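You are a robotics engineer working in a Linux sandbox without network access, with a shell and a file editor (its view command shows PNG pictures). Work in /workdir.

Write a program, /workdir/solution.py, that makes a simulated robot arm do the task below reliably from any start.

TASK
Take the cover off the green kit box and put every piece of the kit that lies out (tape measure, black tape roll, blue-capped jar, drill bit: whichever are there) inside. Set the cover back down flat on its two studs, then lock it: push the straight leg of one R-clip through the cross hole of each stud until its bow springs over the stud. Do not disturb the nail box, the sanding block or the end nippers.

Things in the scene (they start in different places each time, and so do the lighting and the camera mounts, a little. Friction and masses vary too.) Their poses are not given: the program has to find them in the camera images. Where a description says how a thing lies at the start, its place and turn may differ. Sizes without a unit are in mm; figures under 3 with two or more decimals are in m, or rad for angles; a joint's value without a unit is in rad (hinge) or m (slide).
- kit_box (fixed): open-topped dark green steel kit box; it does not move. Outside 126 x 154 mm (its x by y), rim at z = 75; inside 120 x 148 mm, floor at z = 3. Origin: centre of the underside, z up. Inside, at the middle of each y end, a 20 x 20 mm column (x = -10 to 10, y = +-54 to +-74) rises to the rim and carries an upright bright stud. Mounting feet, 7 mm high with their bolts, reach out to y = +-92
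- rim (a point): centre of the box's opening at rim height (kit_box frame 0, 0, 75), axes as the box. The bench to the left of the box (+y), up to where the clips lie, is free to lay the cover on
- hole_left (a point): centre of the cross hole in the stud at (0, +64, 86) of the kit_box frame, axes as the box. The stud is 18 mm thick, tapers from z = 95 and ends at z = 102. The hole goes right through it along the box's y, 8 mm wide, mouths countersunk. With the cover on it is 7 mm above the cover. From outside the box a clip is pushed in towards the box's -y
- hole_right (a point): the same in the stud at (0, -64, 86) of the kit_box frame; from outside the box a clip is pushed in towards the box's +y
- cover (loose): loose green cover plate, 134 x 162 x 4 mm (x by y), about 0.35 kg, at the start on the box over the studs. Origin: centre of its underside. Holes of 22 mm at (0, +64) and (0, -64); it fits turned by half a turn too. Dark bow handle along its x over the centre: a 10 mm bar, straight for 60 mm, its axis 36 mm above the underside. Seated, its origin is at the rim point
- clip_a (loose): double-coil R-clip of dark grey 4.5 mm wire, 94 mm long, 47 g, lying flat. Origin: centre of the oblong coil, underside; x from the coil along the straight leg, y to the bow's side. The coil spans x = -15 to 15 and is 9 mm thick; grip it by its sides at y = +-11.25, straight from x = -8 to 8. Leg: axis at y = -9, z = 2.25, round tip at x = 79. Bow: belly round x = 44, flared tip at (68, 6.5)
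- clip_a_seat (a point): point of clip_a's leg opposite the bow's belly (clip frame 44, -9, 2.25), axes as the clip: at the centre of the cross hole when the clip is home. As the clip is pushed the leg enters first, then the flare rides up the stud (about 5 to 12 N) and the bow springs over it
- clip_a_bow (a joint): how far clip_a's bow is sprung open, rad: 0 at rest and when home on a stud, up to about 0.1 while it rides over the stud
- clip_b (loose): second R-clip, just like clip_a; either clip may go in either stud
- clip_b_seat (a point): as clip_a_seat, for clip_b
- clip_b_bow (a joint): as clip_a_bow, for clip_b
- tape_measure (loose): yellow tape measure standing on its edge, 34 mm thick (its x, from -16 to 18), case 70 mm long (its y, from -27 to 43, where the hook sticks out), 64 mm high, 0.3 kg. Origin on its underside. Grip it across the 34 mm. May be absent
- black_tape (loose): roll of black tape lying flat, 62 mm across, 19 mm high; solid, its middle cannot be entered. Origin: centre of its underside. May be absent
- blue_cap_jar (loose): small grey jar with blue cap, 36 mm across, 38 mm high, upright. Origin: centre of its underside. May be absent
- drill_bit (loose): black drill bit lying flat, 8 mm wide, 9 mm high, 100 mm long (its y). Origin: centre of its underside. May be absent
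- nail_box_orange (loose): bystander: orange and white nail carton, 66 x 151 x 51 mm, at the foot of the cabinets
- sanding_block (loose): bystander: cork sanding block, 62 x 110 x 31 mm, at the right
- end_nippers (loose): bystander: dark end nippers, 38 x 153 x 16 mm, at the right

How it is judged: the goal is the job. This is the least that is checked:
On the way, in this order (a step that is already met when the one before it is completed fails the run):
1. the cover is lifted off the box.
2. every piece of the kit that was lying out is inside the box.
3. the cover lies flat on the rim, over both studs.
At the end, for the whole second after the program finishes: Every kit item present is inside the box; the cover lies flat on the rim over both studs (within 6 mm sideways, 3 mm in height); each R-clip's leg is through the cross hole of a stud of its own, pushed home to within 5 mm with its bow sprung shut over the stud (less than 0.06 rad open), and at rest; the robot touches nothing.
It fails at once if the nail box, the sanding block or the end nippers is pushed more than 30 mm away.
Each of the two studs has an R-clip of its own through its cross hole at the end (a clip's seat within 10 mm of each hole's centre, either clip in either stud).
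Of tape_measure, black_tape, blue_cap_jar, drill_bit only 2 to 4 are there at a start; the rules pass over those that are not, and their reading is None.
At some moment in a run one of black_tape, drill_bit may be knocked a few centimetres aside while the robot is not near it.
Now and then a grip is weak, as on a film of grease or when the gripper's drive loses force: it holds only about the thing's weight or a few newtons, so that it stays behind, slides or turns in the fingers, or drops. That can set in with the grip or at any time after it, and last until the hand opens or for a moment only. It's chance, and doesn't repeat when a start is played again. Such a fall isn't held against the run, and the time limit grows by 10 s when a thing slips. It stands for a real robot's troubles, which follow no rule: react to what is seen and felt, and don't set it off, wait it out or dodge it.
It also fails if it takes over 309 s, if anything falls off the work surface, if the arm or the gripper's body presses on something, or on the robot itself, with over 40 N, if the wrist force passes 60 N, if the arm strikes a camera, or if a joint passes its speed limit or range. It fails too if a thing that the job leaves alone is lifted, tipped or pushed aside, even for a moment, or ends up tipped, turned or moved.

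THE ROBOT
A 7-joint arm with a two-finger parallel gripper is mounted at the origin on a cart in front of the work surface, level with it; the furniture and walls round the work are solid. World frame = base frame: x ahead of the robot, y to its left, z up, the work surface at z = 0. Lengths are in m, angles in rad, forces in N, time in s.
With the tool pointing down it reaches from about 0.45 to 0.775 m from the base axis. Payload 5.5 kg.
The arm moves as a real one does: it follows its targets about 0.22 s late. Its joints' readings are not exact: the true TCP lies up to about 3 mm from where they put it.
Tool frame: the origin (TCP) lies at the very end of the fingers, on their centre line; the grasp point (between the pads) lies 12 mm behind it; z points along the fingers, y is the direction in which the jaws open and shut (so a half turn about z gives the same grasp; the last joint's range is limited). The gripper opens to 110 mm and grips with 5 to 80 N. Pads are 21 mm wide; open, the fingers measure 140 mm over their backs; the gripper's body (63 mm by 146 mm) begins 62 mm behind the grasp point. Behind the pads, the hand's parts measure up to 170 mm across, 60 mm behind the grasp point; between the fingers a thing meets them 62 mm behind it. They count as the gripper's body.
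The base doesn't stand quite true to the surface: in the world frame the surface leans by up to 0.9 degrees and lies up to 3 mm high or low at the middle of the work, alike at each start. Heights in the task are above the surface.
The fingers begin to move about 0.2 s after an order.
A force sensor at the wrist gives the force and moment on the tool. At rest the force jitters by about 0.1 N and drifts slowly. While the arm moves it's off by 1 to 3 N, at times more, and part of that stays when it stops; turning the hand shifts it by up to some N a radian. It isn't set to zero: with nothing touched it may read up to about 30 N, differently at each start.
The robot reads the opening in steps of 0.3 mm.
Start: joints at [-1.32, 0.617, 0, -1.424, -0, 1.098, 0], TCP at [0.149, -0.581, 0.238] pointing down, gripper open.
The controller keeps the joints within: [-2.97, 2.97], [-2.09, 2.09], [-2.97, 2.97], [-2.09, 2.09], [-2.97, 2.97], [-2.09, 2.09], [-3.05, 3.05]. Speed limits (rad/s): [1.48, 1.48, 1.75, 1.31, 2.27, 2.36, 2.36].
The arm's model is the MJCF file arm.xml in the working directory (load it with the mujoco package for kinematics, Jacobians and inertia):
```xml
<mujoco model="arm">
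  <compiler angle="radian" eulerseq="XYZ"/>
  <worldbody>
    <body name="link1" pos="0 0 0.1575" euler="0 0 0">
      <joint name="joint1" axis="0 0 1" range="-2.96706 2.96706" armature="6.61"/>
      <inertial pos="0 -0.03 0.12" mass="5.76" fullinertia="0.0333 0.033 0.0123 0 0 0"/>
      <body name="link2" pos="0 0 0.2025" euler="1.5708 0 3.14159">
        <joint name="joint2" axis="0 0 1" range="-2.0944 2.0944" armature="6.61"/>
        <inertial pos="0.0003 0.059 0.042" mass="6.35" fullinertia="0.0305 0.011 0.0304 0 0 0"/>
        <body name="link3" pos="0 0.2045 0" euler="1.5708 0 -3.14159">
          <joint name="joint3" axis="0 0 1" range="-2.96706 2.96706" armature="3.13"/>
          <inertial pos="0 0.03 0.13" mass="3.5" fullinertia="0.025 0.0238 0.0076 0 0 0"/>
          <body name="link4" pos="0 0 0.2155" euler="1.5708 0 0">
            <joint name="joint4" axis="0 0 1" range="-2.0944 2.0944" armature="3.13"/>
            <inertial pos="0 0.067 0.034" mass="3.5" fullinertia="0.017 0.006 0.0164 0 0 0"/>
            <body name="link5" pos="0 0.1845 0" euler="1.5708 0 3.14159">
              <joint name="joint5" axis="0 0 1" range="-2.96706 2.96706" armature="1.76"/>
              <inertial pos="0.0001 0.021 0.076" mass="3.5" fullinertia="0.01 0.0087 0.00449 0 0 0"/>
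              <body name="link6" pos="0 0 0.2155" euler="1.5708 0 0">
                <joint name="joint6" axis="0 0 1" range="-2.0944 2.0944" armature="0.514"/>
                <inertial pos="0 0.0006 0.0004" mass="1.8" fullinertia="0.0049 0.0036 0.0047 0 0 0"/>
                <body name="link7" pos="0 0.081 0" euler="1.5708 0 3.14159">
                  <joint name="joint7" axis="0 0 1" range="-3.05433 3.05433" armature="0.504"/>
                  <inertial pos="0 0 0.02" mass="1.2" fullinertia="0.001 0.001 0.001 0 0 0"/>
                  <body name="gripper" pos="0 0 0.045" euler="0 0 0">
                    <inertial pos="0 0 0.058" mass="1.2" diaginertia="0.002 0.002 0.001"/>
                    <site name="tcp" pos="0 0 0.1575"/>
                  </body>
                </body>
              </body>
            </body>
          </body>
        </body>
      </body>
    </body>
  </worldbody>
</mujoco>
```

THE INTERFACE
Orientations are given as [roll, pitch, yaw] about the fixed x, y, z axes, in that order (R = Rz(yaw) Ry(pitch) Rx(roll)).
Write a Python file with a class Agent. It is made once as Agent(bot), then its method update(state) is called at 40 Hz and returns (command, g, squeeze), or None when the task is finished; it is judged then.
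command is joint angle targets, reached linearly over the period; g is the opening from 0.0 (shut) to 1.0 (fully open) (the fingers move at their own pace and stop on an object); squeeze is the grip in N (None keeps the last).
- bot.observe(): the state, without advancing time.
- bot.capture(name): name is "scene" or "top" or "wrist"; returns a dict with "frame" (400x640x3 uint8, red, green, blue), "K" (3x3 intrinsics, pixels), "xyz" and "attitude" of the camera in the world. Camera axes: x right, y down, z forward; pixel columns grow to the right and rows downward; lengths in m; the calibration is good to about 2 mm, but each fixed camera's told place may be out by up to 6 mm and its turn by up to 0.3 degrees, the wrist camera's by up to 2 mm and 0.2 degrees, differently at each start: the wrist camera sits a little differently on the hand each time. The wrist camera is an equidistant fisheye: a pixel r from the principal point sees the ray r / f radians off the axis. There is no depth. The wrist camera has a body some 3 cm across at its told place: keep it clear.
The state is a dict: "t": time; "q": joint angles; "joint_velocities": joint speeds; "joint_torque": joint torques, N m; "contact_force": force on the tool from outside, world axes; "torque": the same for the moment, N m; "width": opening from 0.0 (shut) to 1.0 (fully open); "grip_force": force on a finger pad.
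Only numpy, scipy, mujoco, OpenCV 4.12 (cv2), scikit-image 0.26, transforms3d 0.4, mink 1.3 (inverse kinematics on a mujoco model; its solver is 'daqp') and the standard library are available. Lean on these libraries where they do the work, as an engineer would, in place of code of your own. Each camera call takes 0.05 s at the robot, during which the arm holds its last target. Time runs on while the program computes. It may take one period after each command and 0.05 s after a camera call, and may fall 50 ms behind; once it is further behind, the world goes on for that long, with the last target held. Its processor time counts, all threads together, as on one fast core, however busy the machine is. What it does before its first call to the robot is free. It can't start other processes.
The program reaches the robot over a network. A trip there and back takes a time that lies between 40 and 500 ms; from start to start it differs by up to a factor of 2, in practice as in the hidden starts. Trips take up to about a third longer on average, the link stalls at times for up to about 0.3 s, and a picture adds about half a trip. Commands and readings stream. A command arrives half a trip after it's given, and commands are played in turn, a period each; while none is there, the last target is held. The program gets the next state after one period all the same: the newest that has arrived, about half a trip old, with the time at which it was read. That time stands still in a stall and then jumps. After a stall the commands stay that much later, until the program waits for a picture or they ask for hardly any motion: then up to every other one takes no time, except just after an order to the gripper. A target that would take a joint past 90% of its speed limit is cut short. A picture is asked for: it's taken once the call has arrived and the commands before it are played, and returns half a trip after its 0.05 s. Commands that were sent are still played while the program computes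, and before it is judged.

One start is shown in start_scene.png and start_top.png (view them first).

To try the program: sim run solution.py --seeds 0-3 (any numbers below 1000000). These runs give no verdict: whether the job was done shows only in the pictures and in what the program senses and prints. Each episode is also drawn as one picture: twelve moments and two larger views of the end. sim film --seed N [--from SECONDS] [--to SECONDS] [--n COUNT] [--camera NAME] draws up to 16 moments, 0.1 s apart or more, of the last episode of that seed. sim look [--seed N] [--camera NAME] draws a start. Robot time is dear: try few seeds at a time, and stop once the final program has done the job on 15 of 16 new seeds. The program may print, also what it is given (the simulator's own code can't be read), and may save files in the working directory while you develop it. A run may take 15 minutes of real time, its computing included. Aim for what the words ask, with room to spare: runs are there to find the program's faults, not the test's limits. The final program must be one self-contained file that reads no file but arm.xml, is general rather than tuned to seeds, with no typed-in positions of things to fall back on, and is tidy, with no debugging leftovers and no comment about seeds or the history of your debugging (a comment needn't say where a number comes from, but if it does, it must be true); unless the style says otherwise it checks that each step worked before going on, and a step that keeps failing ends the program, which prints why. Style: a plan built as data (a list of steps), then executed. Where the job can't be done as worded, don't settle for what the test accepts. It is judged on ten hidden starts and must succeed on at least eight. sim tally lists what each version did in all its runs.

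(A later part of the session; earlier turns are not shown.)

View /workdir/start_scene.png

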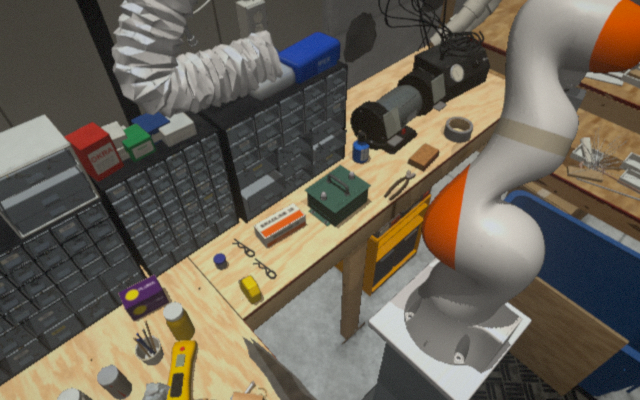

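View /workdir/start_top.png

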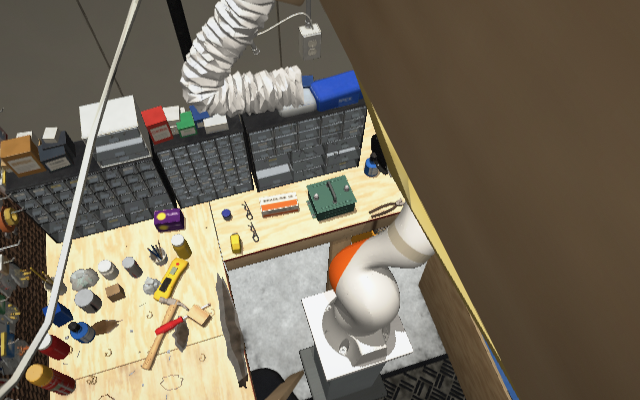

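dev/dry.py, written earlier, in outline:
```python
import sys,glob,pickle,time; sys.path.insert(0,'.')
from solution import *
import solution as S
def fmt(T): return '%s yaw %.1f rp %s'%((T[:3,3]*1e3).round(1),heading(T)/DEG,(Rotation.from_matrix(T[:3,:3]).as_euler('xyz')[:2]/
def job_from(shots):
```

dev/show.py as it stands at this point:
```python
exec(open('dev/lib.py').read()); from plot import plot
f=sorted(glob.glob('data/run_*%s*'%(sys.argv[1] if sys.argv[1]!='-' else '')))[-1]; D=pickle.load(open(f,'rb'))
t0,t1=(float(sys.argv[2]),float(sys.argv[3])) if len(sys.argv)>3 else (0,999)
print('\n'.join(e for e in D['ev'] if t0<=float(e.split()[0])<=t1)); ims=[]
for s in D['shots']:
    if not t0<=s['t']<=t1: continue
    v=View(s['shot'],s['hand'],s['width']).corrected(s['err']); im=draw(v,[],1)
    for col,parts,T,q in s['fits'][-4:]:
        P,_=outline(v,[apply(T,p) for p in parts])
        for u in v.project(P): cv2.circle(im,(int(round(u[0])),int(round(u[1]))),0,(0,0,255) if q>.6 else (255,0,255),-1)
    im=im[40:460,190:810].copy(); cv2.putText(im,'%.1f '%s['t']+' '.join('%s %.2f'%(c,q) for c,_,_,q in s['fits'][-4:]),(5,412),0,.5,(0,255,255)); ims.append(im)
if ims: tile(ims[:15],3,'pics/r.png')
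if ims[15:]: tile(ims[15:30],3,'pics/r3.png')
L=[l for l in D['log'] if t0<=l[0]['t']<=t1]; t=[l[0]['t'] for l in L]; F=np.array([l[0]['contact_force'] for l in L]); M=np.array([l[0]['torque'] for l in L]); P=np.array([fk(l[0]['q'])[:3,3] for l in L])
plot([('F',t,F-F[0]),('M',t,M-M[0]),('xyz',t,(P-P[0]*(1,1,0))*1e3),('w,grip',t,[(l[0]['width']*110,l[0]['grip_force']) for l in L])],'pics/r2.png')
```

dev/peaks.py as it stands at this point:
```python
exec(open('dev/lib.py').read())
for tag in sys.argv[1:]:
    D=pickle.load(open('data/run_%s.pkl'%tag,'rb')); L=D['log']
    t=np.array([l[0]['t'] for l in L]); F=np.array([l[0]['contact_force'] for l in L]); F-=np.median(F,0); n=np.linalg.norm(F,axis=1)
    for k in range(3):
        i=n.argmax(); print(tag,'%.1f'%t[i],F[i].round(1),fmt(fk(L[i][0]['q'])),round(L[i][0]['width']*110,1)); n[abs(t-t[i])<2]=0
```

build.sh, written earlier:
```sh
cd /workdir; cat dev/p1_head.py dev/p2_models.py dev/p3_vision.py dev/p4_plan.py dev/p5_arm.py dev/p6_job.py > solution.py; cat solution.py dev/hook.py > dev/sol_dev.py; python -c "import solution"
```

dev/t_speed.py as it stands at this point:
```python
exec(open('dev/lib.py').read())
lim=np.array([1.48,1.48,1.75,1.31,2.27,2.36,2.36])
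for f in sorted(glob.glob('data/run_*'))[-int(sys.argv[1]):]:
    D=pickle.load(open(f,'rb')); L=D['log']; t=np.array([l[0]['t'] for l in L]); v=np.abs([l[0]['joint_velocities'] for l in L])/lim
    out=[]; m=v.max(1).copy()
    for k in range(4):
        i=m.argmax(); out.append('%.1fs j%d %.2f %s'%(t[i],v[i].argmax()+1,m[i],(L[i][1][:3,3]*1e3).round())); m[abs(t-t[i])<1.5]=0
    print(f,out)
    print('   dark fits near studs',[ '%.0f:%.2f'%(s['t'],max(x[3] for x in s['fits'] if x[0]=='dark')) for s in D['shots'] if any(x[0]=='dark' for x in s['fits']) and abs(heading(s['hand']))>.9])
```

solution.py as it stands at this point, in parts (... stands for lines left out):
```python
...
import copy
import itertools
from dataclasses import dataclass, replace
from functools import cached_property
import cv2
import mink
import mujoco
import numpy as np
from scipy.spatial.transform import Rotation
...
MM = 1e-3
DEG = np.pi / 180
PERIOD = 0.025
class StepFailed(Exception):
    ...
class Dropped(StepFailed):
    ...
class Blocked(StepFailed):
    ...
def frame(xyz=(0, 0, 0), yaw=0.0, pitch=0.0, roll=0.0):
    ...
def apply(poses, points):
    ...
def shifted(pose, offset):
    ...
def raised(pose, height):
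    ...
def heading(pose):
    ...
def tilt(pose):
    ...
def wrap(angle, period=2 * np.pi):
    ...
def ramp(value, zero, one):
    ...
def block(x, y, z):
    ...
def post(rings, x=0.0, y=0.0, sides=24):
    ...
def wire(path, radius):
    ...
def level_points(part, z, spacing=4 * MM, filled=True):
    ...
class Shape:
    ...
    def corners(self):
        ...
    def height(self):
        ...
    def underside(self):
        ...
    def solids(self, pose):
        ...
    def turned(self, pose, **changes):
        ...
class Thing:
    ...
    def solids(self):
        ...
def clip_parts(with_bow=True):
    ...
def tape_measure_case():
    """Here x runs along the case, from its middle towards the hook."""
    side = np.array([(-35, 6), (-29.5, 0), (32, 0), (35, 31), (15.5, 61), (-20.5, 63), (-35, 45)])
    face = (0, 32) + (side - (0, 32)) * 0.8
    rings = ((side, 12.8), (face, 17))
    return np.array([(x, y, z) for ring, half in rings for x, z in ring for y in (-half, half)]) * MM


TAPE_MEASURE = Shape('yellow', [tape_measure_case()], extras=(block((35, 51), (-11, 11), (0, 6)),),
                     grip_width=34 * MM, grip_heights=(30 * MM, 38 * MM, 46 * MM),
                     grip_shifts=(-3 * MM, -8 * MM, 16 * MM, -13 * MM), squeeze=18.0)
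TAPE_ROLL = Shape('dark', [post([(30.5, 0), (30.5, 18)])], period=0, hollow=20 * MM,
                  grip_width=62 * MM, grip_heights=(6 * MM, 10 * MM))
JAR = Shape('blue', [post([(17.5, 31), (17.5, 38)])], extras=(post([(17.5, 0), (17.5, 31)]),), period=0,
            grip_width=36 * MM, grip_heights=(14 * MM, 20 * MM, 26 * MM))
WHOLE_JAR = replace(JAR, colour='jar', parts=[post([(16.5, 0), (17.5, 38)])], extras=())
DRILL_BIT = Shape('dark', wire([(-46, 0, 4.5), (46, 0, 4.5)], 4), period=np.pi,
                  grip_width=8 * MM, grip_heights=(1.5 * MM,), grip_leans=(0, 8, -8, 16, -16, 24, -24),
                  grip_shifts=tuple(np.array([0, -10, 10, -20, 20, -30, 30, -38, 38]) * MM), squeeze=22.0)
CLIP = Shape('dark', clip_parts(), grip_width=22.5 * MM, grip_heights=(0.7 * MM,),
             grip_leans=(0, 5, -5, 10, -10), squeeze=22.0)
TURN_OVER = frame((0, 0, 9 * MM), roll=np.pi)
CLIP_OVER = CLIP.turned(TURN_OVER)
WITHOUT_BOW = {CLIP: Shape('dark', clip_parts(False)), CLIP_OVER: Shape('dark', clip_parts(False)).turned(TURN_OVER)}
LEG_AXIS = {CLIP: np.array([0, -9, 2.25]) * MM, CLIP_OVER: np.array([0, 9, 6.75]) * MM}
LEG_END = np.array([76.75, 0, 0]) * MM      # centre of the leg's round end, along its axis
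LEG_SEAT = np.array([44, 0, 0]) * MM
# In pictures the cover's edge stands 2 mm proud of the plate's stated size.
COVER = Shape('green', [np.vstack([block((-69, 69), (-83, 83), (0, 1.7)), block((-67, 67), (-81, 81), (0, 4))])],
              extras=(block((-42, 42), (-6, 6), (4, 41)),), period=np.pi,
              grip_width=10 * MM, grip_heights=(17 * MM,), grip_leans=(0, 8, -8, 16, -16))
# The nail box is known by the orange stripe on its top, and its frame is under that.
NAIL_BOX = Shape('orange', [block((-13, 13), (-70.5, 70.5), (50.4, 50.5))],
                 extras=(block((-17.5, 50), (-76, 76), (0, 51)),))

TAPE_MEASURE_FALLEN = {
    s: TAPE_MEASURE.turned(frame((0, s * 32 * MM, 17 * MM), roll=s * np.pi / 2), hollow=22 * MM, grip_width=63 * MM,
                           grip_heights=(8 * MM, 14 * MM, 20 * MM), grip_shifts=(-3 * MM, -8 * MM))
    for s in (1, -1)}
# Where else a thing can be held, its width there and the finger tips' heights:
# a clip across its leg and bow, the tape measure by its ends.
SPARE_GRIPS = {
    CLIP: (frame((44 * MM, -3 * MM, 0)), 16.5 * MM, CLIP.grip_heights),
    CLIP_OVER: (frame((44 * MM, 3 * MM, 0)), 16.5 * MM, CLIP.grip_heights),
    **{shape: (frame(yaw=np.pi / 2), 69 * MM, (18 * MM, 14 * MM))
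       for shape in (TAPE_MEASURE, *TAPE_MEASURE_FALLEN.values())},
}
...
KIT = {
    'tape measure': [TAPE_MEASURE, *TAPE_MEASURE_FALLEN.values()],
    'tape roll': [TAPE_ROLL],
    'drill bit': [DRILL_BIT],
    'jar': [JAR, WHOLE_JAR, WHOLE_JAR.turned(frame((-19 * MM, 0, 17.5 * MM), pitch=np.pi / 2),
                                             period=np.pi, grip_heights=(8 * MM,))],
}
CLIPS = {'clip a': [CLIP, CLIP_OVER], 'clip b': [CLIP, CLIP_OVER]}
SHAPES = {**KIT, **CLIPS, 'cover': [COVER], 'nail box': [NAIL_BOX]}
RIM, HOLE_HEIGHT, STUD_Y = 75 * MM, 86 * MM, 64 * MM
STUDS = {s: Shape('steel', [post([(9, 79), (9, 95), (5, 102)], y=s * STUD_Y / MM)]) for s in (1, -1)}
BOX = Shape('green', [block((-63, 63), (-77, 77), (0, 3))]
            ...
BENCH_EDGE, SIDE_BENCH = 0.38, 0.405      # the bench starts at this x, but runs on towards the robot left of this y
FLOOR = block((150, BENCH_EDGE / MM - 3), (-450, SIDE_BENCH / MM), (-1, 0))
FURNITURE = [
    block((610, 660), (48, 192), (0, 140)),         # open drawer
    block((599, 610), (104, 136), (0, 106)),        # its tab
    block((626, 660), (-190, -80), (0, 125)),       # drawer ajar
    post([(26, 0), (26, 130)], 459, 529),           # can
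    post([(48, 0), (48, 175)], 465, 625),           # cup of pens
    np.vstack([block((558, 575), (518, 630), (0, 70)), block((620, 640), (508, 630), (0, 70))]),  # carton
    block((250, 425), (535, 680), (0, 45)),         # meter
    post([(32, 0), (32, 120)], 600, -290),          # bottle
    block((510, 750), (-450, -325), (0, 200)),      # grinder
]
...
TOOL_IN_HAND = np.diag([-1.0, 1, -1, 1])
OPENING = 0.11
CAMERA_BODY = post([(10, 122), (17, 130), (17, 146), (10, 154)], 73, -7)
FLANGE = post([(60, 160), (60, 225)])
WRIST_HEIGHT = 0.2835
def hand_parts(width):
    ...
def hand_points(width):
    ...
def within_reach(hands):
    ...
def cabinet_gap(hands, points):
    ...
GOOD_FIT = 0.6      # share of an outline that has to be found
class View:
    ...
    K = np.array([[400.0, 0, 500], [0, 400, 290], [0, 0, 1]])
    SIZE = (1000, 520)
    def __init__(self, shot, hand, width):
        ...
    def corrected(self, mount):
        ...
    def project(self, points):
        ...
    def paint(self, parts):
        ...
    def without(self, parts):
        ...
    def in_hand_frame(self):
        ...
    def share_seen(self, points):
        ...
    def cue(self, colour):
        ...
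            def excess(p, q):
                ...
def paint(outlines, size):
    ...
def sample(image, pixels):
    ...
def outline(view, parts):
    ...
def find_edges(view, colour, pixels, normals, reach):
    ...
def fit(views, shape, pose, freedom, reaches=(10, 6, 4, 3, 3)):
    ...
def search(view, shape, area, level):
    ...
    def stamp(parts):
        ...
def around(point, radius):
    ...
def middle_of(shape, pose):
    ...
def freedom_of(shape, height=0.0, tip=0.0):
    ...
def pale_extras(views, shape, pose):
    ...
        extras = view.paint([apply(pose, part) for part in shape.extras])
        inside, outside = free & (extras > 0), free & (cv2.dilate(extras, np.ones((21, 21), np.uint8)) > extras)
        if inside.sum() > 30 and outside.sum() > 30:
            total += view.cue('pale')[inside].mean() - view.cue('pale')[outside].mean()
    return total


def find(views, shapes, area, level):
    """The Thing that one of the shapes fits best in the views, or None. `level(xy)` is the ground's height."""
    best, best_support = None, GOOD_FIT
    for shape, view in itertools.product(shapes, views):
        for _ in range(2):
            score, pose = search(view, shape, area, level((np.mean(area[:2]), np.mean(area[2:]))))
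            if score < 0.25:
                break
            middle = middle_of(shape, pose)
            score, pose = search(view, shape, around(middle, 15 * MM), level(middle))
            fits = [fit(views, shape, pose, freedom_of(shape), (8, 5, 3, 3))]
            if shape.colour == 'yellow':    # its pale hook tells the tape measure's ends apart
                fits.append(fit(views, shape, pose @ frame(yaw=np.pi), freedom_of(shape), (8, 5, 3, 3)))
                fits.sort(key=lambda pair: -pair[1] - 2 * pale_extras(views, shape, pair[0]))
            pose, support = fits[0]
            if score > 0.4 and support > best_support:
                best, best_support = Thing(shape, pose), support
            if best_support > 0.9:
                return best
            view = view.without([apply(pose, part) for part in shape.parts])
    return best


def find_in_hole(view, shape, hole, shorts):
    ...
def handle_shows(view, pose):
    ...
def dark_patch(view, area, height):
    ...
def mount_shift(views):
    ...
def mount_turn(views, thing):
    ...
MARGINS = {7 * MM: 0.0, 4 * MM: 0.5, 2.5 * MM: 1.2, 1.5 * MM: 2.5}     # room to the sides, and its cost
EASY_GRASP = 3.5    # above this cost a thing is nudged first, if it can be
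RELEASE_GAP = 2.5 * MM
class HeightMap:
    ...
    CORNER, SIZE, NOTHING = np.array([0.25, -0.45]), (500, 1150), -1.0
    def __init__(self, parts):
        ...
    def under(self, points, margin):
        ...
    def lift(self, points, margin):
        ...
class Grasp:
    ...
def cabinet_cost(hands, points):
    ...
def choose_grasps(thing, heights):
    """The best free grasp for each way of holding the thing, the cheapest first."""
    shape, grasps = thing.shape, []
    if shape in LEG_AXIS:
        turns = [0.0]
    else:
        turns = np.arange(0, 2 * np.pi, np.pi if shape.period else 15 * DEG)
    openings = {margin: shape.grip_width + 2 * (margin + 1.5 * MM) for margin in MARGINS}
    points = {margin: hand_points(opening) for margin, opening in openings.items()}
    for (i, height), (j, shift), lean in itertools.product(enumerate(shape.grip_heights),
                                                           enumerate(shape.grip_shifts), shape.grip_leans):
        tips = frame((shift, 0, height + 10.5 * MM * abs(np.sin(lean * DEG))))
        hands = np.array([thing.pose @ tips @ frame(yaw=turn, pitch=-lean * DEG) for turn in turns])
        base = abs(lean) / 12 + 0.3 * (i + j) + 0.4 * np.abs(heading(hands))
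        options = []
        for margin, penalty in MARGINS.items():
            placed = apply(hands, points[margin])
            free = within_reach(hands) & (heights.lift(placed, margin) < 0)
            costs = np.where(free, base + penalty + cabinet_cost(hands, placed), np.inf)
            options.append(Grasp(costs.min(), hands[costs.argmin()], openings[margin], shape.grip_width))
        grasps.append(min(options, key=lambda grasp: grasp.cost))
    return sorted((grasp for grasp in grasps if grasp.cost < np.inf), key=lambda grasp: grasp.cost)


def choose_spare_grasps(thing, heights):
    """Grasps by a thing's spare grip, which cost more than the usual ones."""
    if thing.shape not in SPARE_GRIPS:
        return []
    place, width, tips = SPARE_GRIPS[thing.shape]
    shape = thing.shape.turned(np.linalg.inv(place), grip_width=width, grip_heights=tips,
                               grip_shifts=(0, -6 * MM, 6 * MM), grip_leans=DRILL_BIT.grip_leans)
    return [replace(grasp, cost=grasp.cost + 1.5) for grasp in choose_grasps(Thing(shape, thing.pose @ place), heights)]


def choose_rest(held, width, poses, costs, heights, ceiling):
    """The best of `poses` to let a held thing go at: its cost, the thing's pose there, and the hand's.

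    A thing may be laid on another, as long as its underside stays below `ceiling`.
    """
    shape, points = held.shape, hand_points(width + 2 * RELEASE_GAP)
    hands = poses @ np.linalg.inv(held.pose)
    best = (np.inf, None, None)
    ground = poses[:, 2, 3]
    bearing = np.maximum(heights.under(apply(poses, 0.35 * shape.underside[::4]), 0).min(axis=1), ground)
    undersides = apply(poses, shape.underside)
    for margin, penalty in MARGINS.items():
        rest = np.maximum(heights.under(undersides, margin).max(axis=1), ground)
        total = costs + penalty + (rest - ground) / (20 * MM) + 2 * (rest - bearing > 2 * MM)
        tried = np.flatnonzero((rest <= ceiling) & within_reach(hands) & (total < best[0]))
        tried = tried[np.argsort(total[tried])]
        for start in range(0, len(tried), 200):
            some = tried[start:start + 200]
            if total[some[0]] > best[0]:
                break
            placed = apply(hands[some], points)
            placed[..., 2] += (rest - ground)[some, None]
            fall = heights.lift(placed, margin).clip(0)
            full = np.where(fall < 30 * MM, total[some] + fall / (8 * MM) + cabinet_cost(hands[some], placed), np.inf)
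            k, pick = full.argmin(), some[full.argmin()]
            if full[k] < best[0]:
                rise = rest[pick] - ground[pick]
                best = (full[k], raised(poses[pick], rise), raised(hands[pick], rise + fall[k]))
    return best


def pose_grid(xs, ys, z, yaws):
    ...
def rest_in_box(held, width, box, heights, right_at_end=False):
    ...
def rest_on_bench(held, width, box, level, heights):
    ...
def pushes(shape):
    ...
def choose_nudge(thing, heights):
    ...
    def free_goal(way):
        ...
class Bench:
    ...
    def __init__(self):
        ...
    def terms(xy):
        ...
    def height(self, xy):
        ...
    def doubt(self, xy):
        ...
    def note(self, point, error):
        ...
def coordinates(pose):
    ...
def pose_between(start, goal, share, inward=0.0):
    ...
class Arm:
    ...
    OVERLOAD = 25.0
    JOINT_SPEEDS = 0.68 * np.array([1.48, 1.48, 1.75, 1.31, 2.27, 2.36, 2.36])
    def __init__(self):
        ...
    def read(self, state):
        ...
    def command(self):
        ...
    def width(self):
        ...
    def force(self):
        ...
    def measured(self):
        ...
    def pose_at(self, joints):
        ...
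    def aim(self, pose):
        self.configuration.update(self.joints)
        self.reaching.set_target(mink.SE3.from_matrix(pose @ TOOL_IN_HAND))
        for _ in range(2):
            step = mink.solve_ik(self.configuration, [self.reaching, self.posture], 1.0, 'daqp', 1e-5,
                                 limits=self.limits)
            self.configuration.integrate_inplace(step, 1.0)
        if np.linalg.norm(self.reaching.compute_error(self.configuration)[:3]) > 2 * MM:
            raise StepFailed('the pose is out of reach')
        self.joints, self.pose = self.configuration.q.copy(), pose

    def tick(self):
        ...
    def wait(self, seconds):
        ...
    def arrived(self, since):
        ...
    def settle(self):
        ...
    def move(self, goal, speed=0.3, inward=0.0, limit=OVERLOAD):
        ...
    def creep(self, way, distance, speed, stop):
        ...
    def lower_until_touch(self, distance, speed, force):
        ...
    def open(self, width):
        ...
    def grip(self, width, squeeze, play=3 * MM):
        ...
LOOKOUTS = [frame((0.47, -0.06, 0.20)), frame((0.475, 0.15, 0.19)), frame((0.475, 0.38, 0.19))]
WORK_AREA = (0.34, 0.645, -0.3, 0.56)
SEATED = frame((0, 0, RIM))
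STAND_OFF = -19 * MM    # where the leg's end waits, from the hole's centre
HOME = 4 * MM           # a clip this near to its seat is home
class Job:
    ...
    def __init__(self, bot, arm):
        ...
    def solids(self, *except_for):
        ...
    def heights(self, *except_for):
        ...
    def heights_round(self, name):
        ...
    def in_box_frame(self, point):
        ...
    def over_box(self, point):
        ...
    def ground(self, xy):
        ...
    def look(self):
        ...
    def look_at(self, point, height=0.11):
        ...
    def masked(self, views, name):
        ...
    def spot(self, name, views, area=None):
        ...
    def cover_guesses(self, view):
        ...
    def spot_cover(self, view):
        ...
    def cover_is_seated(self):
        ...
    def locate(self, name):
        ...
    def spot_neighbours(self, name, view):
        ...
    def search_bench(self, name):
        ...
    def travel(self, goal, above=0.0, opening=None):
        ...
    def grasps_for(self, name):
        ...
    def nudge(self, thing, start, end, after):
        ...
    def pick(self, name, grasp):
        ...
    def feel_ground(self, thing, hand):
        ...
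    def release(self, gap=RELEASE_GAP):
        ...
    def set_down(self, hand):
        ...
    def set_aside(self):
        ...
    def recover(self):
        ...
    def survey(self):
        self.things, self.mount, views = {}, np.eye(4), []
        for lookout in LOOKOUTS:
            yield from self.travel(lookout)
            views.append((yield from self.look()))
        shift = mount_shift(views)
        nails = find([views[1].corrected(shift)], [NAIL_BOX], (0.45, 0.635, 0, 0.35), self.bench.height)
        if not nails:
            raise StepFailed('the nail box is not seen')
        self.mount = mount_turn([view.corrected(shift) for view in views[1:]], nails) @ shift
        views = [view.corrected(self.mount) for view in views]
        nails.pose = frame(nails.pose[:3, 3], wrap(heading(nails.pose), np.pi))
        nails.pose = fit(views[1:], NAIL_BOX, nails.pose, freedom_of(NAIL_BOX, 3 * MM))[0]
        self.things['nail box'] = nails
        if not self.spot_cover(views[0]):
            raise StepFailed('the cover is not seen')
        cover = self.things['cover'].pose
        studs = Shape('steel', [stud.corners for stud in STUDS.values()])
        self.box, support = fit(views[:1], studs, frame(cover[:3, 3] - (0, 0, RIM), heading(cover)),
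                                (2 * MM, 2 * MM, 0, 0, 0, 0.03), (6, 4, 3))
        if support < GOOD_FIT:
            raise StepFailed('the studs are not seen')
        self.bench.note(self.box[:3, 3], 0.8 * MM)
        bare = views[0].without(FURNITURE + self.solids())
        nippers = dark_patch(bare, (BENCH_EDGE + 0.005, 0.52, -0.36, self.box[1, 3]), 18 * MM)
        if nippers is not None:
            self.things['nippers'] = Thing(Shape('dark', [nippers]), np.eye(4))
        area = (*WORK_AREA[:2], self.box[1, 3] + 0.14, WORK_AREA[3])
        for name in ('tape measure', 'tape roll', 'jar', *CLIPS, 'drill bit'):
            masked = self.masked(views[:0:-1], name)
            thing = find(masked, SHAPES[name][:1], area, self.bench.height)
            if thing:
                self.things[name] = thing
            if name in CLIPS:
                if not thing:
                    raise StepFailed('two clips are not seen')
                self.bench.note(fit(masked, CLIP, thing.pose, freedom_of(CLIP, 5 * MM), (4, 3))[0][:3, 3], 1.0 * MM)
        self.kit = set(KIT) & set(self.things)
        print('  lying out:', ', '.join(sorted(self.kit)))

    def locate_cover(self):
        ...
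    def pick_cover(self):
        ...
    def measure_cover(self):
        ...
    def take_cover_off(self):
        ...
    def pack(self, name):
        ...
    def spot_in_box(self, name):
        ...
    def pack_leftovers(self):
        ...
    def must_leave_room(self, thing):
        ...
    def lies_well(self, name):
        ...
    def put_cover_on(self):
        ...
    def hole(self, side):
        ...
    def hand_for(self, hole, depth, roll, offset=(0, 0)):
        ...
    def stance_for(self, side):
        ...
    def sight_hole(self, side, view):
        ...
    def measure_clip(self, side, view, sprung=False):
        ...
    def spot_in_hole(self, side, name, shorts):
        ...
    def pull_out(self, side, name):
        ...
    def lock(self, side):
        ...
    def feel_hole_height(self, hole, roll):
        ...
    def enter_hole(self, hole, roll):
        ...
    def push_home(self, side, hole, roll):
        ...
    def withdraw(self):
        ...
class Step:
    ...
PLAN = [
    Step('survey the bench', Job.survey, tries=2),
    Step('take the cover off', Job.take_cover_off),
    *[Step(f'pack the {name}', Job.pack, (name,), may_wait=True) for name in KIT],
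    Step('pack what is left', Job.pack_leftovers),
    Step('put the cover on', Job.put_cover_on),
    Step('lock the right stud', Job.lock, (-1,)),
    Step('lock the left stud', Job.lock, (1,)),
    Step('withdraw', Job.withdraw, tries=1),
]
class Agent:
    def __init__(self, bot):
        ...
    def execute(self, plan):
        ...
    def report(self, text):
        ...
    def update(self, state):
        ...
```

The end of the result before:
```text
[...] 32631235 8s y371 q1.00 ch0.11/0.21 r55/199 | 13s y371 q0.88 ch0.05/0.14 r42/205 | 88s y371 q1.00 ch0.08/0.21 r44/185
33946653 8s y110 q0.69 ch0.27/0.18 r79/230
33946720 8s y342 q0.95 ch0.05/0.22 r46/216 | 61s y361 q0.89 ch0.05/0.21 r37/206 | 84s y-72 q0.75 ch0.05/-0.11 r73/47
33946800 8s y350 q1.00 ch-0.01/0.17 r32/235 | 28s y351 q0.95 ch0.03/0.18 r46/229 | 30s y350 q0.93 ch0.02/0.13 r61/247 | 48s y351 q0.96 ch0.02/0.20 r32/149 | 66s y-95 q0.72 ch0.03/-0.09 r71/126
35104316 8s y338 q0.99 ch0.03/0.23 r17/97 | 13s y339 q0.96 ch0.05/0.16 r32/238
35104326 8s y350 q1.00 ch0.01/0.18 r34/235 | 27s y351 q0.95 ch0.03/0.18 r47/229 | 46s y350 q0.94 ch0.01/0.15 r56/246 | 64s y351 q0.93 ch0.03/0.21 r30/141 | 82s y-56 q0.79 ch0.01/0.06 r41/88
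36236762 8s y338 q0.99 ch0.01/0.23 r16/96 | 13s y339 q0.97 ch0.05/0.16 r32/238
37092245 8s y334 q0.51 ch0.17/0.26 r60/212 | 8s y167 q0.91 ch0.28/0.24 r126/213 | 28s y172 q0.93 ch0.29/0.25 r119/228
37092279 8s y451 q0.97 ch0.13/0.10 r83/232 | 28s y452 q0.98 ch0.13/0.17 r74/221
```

```bash
cd /workdir && python - <<'E'
exec(open('dev/ed.py').read())
sub(V,"def find(views, shapes",'''def is_shadow(view, pose):
    """Whether a strip of the drill bit's shape is only a shadow, which is warmer in colour than the wood beside it."""
    def warmth(*sides):
        points = np.vstack([np.linspace((-40, y, 4.5), (40, y, 4.5), 21) for y in sides]) * MM
        pixels = sample(view.image, view.project(apply(pose, points))[:, None])[:, 0]
        red, _, blue = np.percentile(pixels, 75 if any(sides) else 50, axis=0)
        return (red - blue) / (red + blue + 6)

    return warmth(0) > max(warmth(-12, 12), 0.17)


def find(views, shapes''')
sub(V,"        for _ in range(2):\n            score, pose = search","        for _ in range(3 if shape is DRILL_BIT else 2):\n            score, pose = search")
sub(V,"if score > 0.4 and support > best_support:","if score > 0.4 and support > best_support and not (shape is DRILL_BIT and is_shadow(view, pose)):")
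cut(J,"            thing = find(masked, SHAPES[name][:1], area","        self.kit = set(KIT)",'''            # A piece may be knocked aside between two pictures, so it is sought in one at a time.
            for some in [masked] if name in CLIPS else [masked[:1], masked[1:]]:
                thing = find(some, SHAPES[name][:1], area, self.bench.height)
                if thing:
                    self.things[name] = thing
                    break
            if name in CLIPS:
                if not thing:
                    raise StepFailed('two clips are not seen')
                self.bench.note(fit(masked, CLIP, thing.pose, freedom_of(CLIP, 5 * MM), (4, 3))[0][:3, 3], 1.0 * MM)
''')
sub(M,"the tape measure by its ends.","the drill bit and the tape measure by their ends.")
sub(M,"    **{shape: (frame(yaw","    DRILL_BIT: (frame(yaw=np.pi / 2), 100 * MM, DRILL_BIT.grip_heights),\n    **{shape: (frame(yaw")
sub(P,"{margin: shape.grip_width + 2 * (margin + 1.5 * MM) for","{margin: min(shape.grip_width + 2 * (margin + 1.5 * MM), OPENING) for")
sub(P,"grip_leans=DRILL_BIT.grip_leans)","grip_leans=Shape.grip_leans)")
E
sh dev/build.sh; cat > dev/t_bit.py <<'E'
import sys; sys.path.insert(0,'dev')
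from dry import *
for f in sorted(glob.glob('data/run_*')):
    D=pickle.load(open(f,'rb')); t=time.process_time()
    J=job_from([(s['shot'],s['hand'],s['width']) for s in D['shots'][:3]]); print(f[-12:-4],round(time.process_time()-t,1),{k:tuple(int(x) for x in (v.pose[:2,3]*1e3).round()) for k,v in J.things.items() if k in KIT})
h=HeightMap(FURNITURE)
for y in (.44,.46,.48,.49,.497):
    row=[]
    for x in (.41,.44,.46,.48,.50,.52,.54,.57):
      c=''
      for yaw in (-15,0,15):
        t=Thing(DRILL_BIT,frame((x,y,0),yaw*DEG))
        if h.lift(apply(t.pose,t.shape.underside),0)>0: c+=' '; continue
        c+='g' if choose_grasps(t,h) else 'S' if choose_spare_grasps(t,h) else 'n' if choose_nudge(t,h) else 'X'
      row.append(c)
    print(y,row)
E
python dev/t_bit.py | grep -v lying
```

```text
31964527 4.0 {'tape measure': (549, 347), 'tape roll': (478, 441)}
31966748 3.4 {'tape measure': (535, 348), 'tape roll': (411, 455), 'drill bit': (451, 339)}
31968805 4.0 {'jar': (516, 467), 'drill bit': (540, 371)}
31971600 5.4 {'tape measure': (430, 334), 'tape roll': (435, 433), 'jar': (522, 475), 'drill bit': (580, 359)}
32629900 5.4 {'tape measure': (430, 334), 'tape roll': (435, 433), 'jar': (522, 475), 'drill bit': (580, 359)}
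32630136 3.8 {'tape measure': (497, 441), 'jar': (556, 364), 'drill bit': (460, 372)}
32630480 3.9 {'tape measure': (543, 457), 'tape roll': (530, 331), 'jar': (419, 341), 'drill bit': (416, 426)}
32631235 3.9 {'jar': (516, 467), 'drill bit': (540, 371)}
33946653 3.5 {'tape roll': (437, 346), 'jar': (484, 438)}
33946656 3.9 {'tape measure': (424, 450), 'jar': (555, 333)}
33946720 3.8 {'tape measure': (445, 425), 'tape roll': (435, 335), 'jar': (527, 462), 'drill bit': (536, 342)}
33946800 4.1 {'tape measure': (490, 464), 'tape roll': (445, 289), 'jar': (414, 440), 'drill bit': (529, 351)}
35104316 3.5 {'tape measure': (535, 348), 'tape roll': (411, 455), 'drill bit': (451, 339)}
35104326 3.9 {'tape measure': (490, 464), 'tape roll': (445, 289), 'jar': (414, 440), 'drill bit': (529, 351)}
36236762 3.5 {'tape measure': (535, 348), 'tape roll': (411, 455), 'drill bit': (451, 339)}
37092245 3.8 {'tape measure': (483, 458), 'tape roll': (490, 384), 'jar': (575, 339), 'drill bit': (483, 334)}
37092279 3.5 {'jar': (424, 348), 'drill bit': (488, 451)}
0.44 ['ggg', 'ggg', 'ggg', 'ggg', 'ggg', 'ggg', 'ggg', 'ggg']
0.46 ['ggg', 'ggg', 'ggg', 'ggg', 'ggg', 'ggg', 'ggg', 'ggg']
0.48 ['ggg', 'ggg', 'ggg', 'ggg', 'ggg', 'ggg', 'ggg', 'ggg']
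0.49 ['gg ', 'ggg', 'ggg', 'ggg', ' gg', 'ggg', 'ggg', 'ggg']
0.497 ['gg ', 'gg ', 'Sgg', ' gS', ' gg', ' gg', 'ggg', 'gg ']
```

```bash
cd /workdir && cat > dev/t_bit2.py <<'E'
import sys; sys.path.insert(0,'dev')
from dry import *
h=HeightMap(FURNITURE)
for y in (.485,.49,.495,.50,.505,.51,.52):
    row=[]
    for x in (.39,.41,.44,.46,.48,.49,.50,.52,.54,.57):
      c=''
      for yaw in (-8,0,8,16):
        t=Thing(DRILL_BIT,frame((x,y,0),yaw*DEG))
        if h.lift(apply(t.pose,t.shape.underside*(1,.5,1)),0)>0: c+=' '; continue
        c+='g' if choose_grasps(t,h) else 'S' if choose_spare_grasps(t,h) else 'n' if choose_nudge(t,h) else 'X'
      row.append(c)
    print(y,row)
for p in ((.48,.49,0),(.48,.497,0)):
    t=Thing(DRILL_BIT,frame(p)); g=choose_grasps(t,h); print([(round(x.cost,1),fmt(x.hand)) for x in g[:2]])
E
python dev/t_bit2.py
```

```text
0.485 ['gggg', 'gggg', 'gggg', 'gggg', 'ggSg', 'gggS', 'gggg', 'gggg', 'gggg', 'gggg']
0.49 ['gggg', 'ggg ', 'gggg', 'gggg', 'ggSg', 'gggS', 'gggg', 'gggg', 'gggg', 'gggg']
0.495 ['gggg', 'gg  ', 'ggg ', 'Sggg', 'ggSS', 'gggS', ' ggg', 'gggg', 'gggg', 'ggg ']
0.5 ['ggg ', 'gg  ', 'gg  ', 'Sgg ', ' gSS', ' ggg', ' ggg', ' ggg', 'ggg ', 'gg  ']
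0.505 ['gg  ', 'g   ', '    ', '    ', '   S', '   X', '  gg', '  g ', 'gg  ', 'gg  ']
0.51 ['gg  ', '    ', '    ', '    ', '    ', '    ', '   X', '    ', 'gg  ', 'g   ']
0.52 ['    ', '    ', '    ', '    ', '    ', '    ', '    ', '    ', '    ', '    ']
[(np.float64(4.9), '[518.  490.    1.5] yaw 0.0 rp [0. 0.]')]
[(np.float64(4.9), '[518.  497.    1.5] yaw 0.0 rp [0. 0.]')]
```

```bash
cd /workdir && (cat dev/sol_dev.py dev/inject.py; echo "keep('survey','cover off','pack the drill','pack the jar'); FAULTS=[]; PLAN[2:]=PLAN[:1:-1]
_cg=choose_grasps
def choose_grasps(t,h): return [] if t.shape is DRILL_BIT else _cg(t,h)") > dev/test_bit.py; sim run dev/test_bit.py --seeds 103,102; for t in $(ls -t data/run_* | head -2); do t=${t#data/run_}; t=${t%.pkl}; echo $t; python dev/show.py $t 38 200; python dev/peaks.py $t; cp pics/r.png pics/s_$t.png; done; ls -t pics/s_* | head -2 | (read a; read b; cp $a pics/a.png; cp $b pics/b.png)
```

View /workdir/pics/a.png

View /workdir/pics/b.png

```text
seed 103: ran (66.04 s, 4.13 s of it while the program computed)
  peaks (forces smoothed over 0.04 s; joint_speed as a share of its limit): {'wrist_N': 13.27, 'joint_speed': 0.67}
  printed:
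      0.0 s  survey the bench
      lying out: drill bit, jar
      8.1 s  take the cover off
     25.0 s  pack the jar
     40.7 s  pack the drill bit
     56.7 s    failed: the jaws have shut to 0.6 mm, not 100.0 mm
     60.8 s    failed: there is no room to grip drill bit
     62.5 s    failed: there is no room to grip drill bit
     63.4 s    failed: there is no room to grip drill bit
     64.2 s    failed: there is no room to grip drill bit
     64.2 s  stopped: could not pack the drill bit
    TAG 37395690 mount [ 0.2  1.  -0.1] yaw -0.6 rp [0. 0.] box [490.3 -46.6  -0.2] yaw -1.7 rp [0. 0.]
seed 102: ran (64.58 s, 4.74 s of it while the program computed)
  peaks (forces smoothed over 0.04 s; joint_speed as a share of its limit): {'wrist_N': 14.91, 'joint_speed': 0.62}
  printed:
      0.0 s  survey the bench
      lying out: drill bit, jar
      8.1 s  take the cover off
     26.2 s  pack the jar
     43.5 s  pack the drill bit
     63.0 s  done: the kit is packed and locked
    TAG 37395791 mount [-1.3 -0.1  1.6] yaw -0.7 rp [0. 0.] box [523.2 -46.4  -0.3] yaw -13.9 rp [0. 0.]
seed 102 drawn, picture: /workdir/pics/film_48_102.png
seed 103 drawn, picture: /workdir/pics/film_48_103.png
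2 run
37395690
44.5 pick drill bit cost 4.4 [473.6 493.9   4.9] yaw -80.9 rp [ 0. 24.] open 110
37395690 23.0 [-2.  -0.7 14.2] [456.7 138.1  17.5] yaw 10.4 rp [ 0.3 -0.6] 9.9
37395690 54.9 [-0.1 -1.6  4.3] [473.6 494.    4.2] yaw -80.9 rp [-0. 24.] 109.9
37395690 19.1 [ 0.1 -1.6 -3.7] [483.5 -11.7 140.7] yaw 0.6 rp [ 0.  -0.1] 9.9
37395791
40.2 release jar [ 0.  14.   4.1] yaw 90.0 rp [0. 0.]
46.5 pick drill bit cost 2.1 [475.5 354.3   0.7] yaw -79.3 rp [0. 0.] open 110
54.9   at z 2.0 width 99.2 bench [-0.1 -5.1  1.4]
60.8 release drill bit [-45.  -2.  18.] yaw 90.0 rp [0. 0.]
37395791 24.3 [-2.8 -0.9 15.7] [445.  148.4  17.7] yaw 10.4 rp [ 0.5 -0.4] 9.9
37395791 54.1 [-0.9 -0.8  7.4] [475.5 354.3   0.5] yaw -79.3 rp [-0. -0.] 109.9
37395791 19.1 [ 0.2  0.2 -6. ] [522.6 -45.8 135.3] yaw -13.9 rp [-0.  0.] 9.9
```

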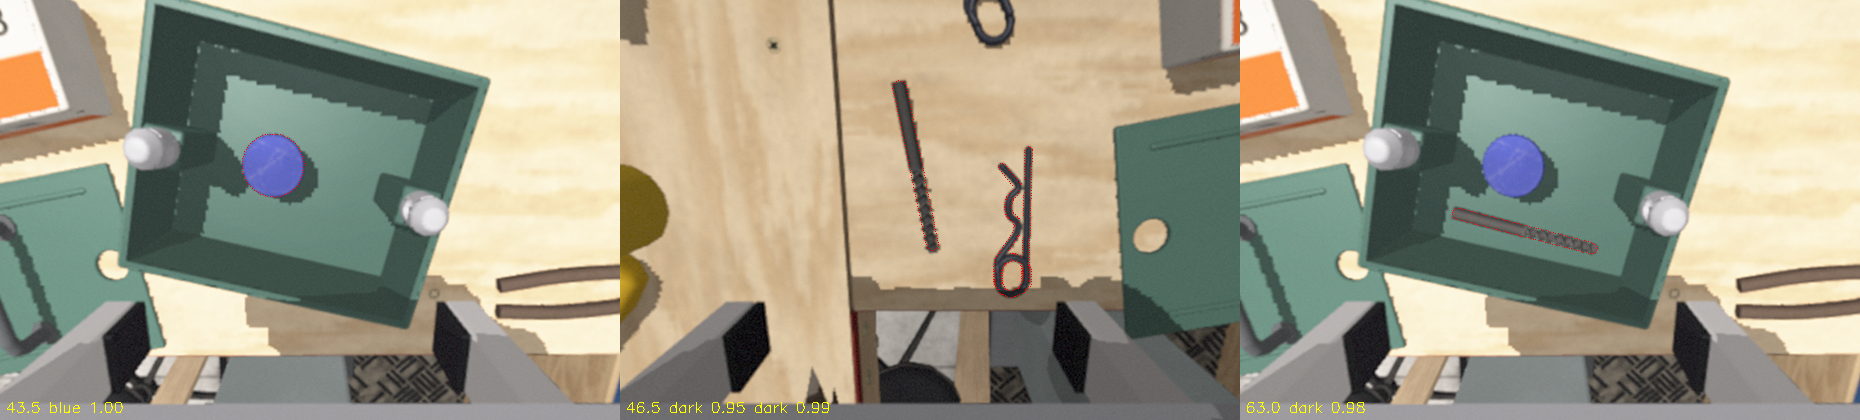

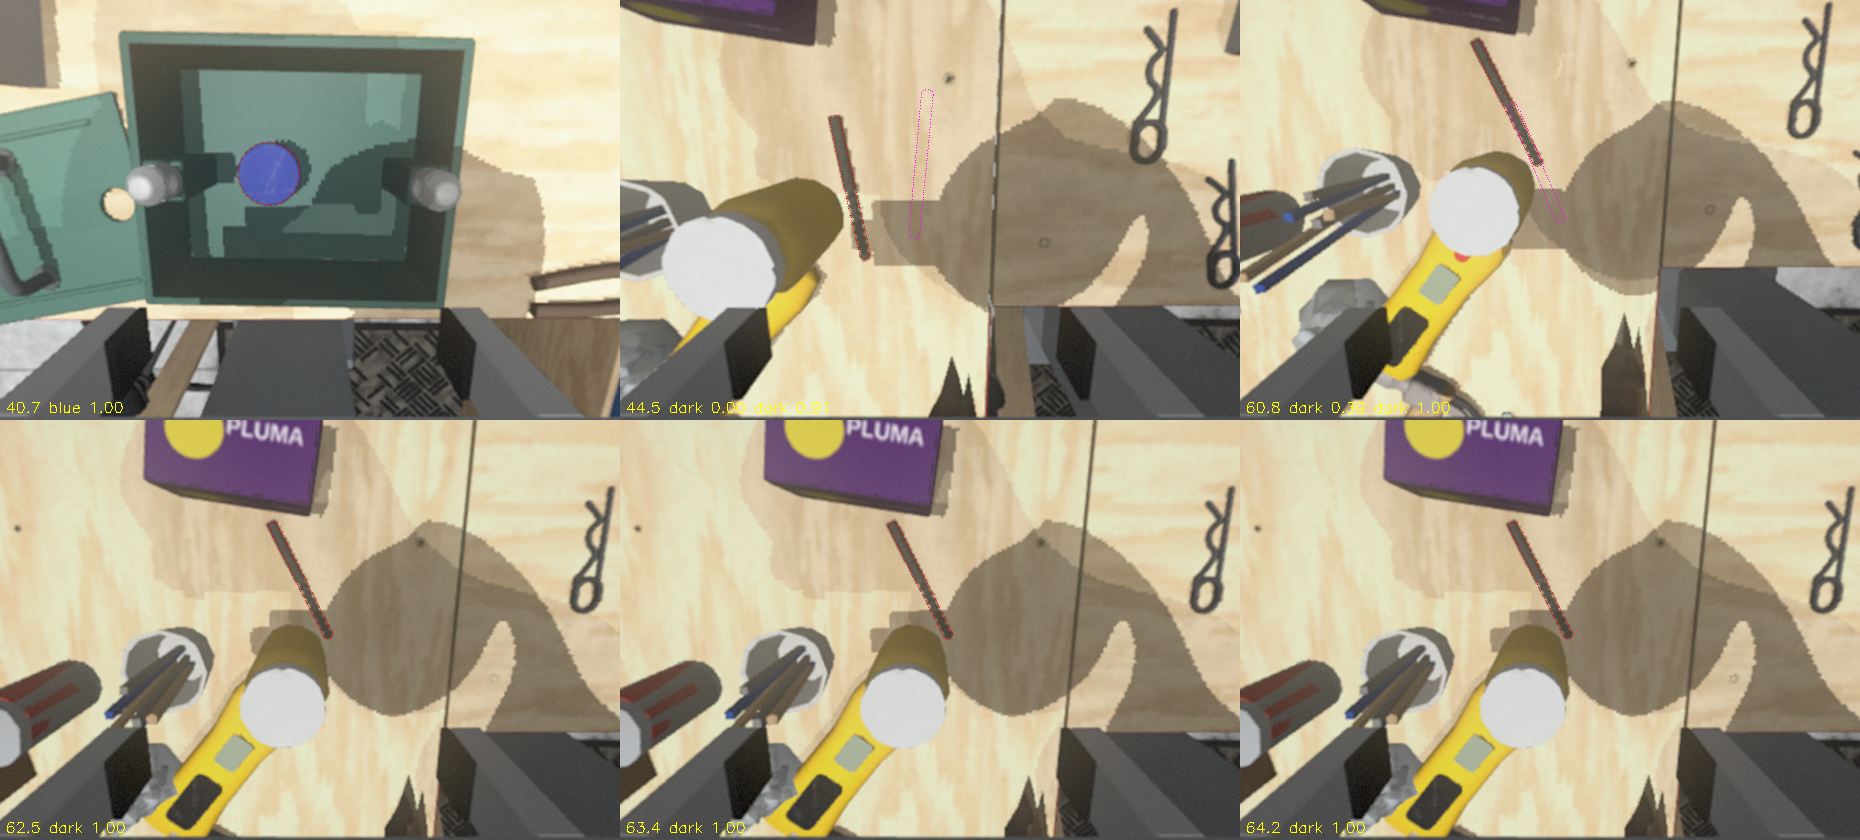

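```bash
cd /workdir && python - <<'E'
exec(open('dev/ed.py').read())
cut(P,"    return [replace(grasp, cost=grasp.cost + 1.5)","def choose_rest(",'''    middle = apply(thing.pose @ place, (0, 0, shape.height / 2))
    # A leaning pad has one corner raised, and under that a thin thing would slip through.
    return [replace(grasp, cost=grasp.cost + 1.5) for grasp in choose_grasps(Thing(shape, thing.pose @ place), heights)
            if apply(np.linalg.inv(grasp.hand), middle)[2] > 1.2 * MM]


''')
sub(M,"100 * MM, DRILL_BIT.grip_heights)","100 * MM, (0.7 * MM,))")
E
sh dev/build.sh; python dev/t_bit2.py; (cat dev/sol_dev.py dev/inject.py; echo "keep('survey','cover off','pack the drill','pack the jar'); FAULTS=[]; PLAN[2:]=PLAN[:1:-1]") > dev/test_bit.py; sim run dev/test_bit.py --seeds 103; t=$(ls -t data/run_* | head -1);  t=${t#data/run_}; t=${t%.pkl}; python dev/show.py $t 38 200; python dev/peaks.py $t
```

View /workdir/pics/r.png

```text
0.485 ['gggg', 'gggg', 'gggg', 'gggg', 'ggSg', 'gggS', 'gggg', 'gggg', 'gggg', 'gggg']
0.49 ['gggg', 'ggg ', 'gggg', 'gggg', 'ggSg', 'gggS', 'gggg', 'gggg', 'gggg', 'gggg']
0.495 ['gggg', 'gg  ', 'ggg ', 'Sggg', 'ggSS', 'gggS', ' ggg', 'gggg', 'gggg', 'ggg ']
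0.5 ['ggg ', 'gg  ', 'gg  ', 'Sgg ', ' gSS', ' ggg', ' ggg', ' ggg', 'ggg ', 'gg  ']
0.505 ['gg  ', 'g   ', '    ', '    ', '   X', '   X', '  gg', '  g ', 'gg  ', 'gg  ']
0.51 ['gg  ', '    ', '    ', '    ', '    ', '    ', '   X', '    ', 'gg  ', 'g   ']
0.52 ['    ', '    ', '    ', '    ', '    ', '    ', '    ', '    ', '    ', '    ']
[(np.float64(4.9), '[518.  490.    1.5] yaw 0.0 rp [0. 0.]')]
[(np.float64(4.9), '[518.  497.    1.5] yaw 0.0 rp [0. 0.]')]
seed 103: ran (82.92 s, 4.75 s of it while the program computed)
  peaks (forces smoothed over 0.04 s; joint_speed as a share of its limit): {'wrist_N': 13.09, 'joint_speed': 0.67}
  printed:
      0.0 s  survey the bench
      lying out: drill bit, jar
      8.0 s  take the cover off
     24.9 s  pack the jar
     40.5 s  pack the drill bit
     60.7 s    failed: the drill bit had to be laid aside for a better grip
     81.2 s  done: the kit is packed and locked
    TAG 37625473 mount [ 0.2  1.  -0.1] yaw -0.6 rp [0. 0.] box [490.3 -46.6  -0.2] yaw -1.7 rp [0. 0.]
seed 103 drawn, picture: /workdir/pics/film_49_103.png
1 run
44.2 pick drill bit cost 5.3 [471.8 505.8   5.4] yaw -80.9 rp [ 0. 32.] open 110
54.0   at z 7.1 width 98.9 bench [-0.1 -2.8  2.2]
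60.2 release drill bit [-56.1 360.5   1.6] yaw 51.7 rp [0. 0.]
62.7 pick drill bit cost 0.3 [444.6 315.8   1.9] yaw 49.6 rp [0. 0.] open 25
71.3   at z 1.9 width 8.7 bench [-0.1 -2.2  2.2]
77.7 release drill bit [ 27.  -18.   19.5] yaw 90.0 rp [0. 0.]
37625473 22.9 [-2.  -0.7 14. ] [456.7 138.1  17.5] yaw 10.4 rp [ 0.3 -0.5] 9.9
37625473 70.4 [-1.6 -1.3  7.4] [444.6 315.8   0.3] yaw 49.6 rp [0. 0.] 25.1
37625473 53.2 [ 0.1 -1.7  4. ] [471.8 505.8   5.5] yaw -80.9 rp [-0. 32.] 109.9
```

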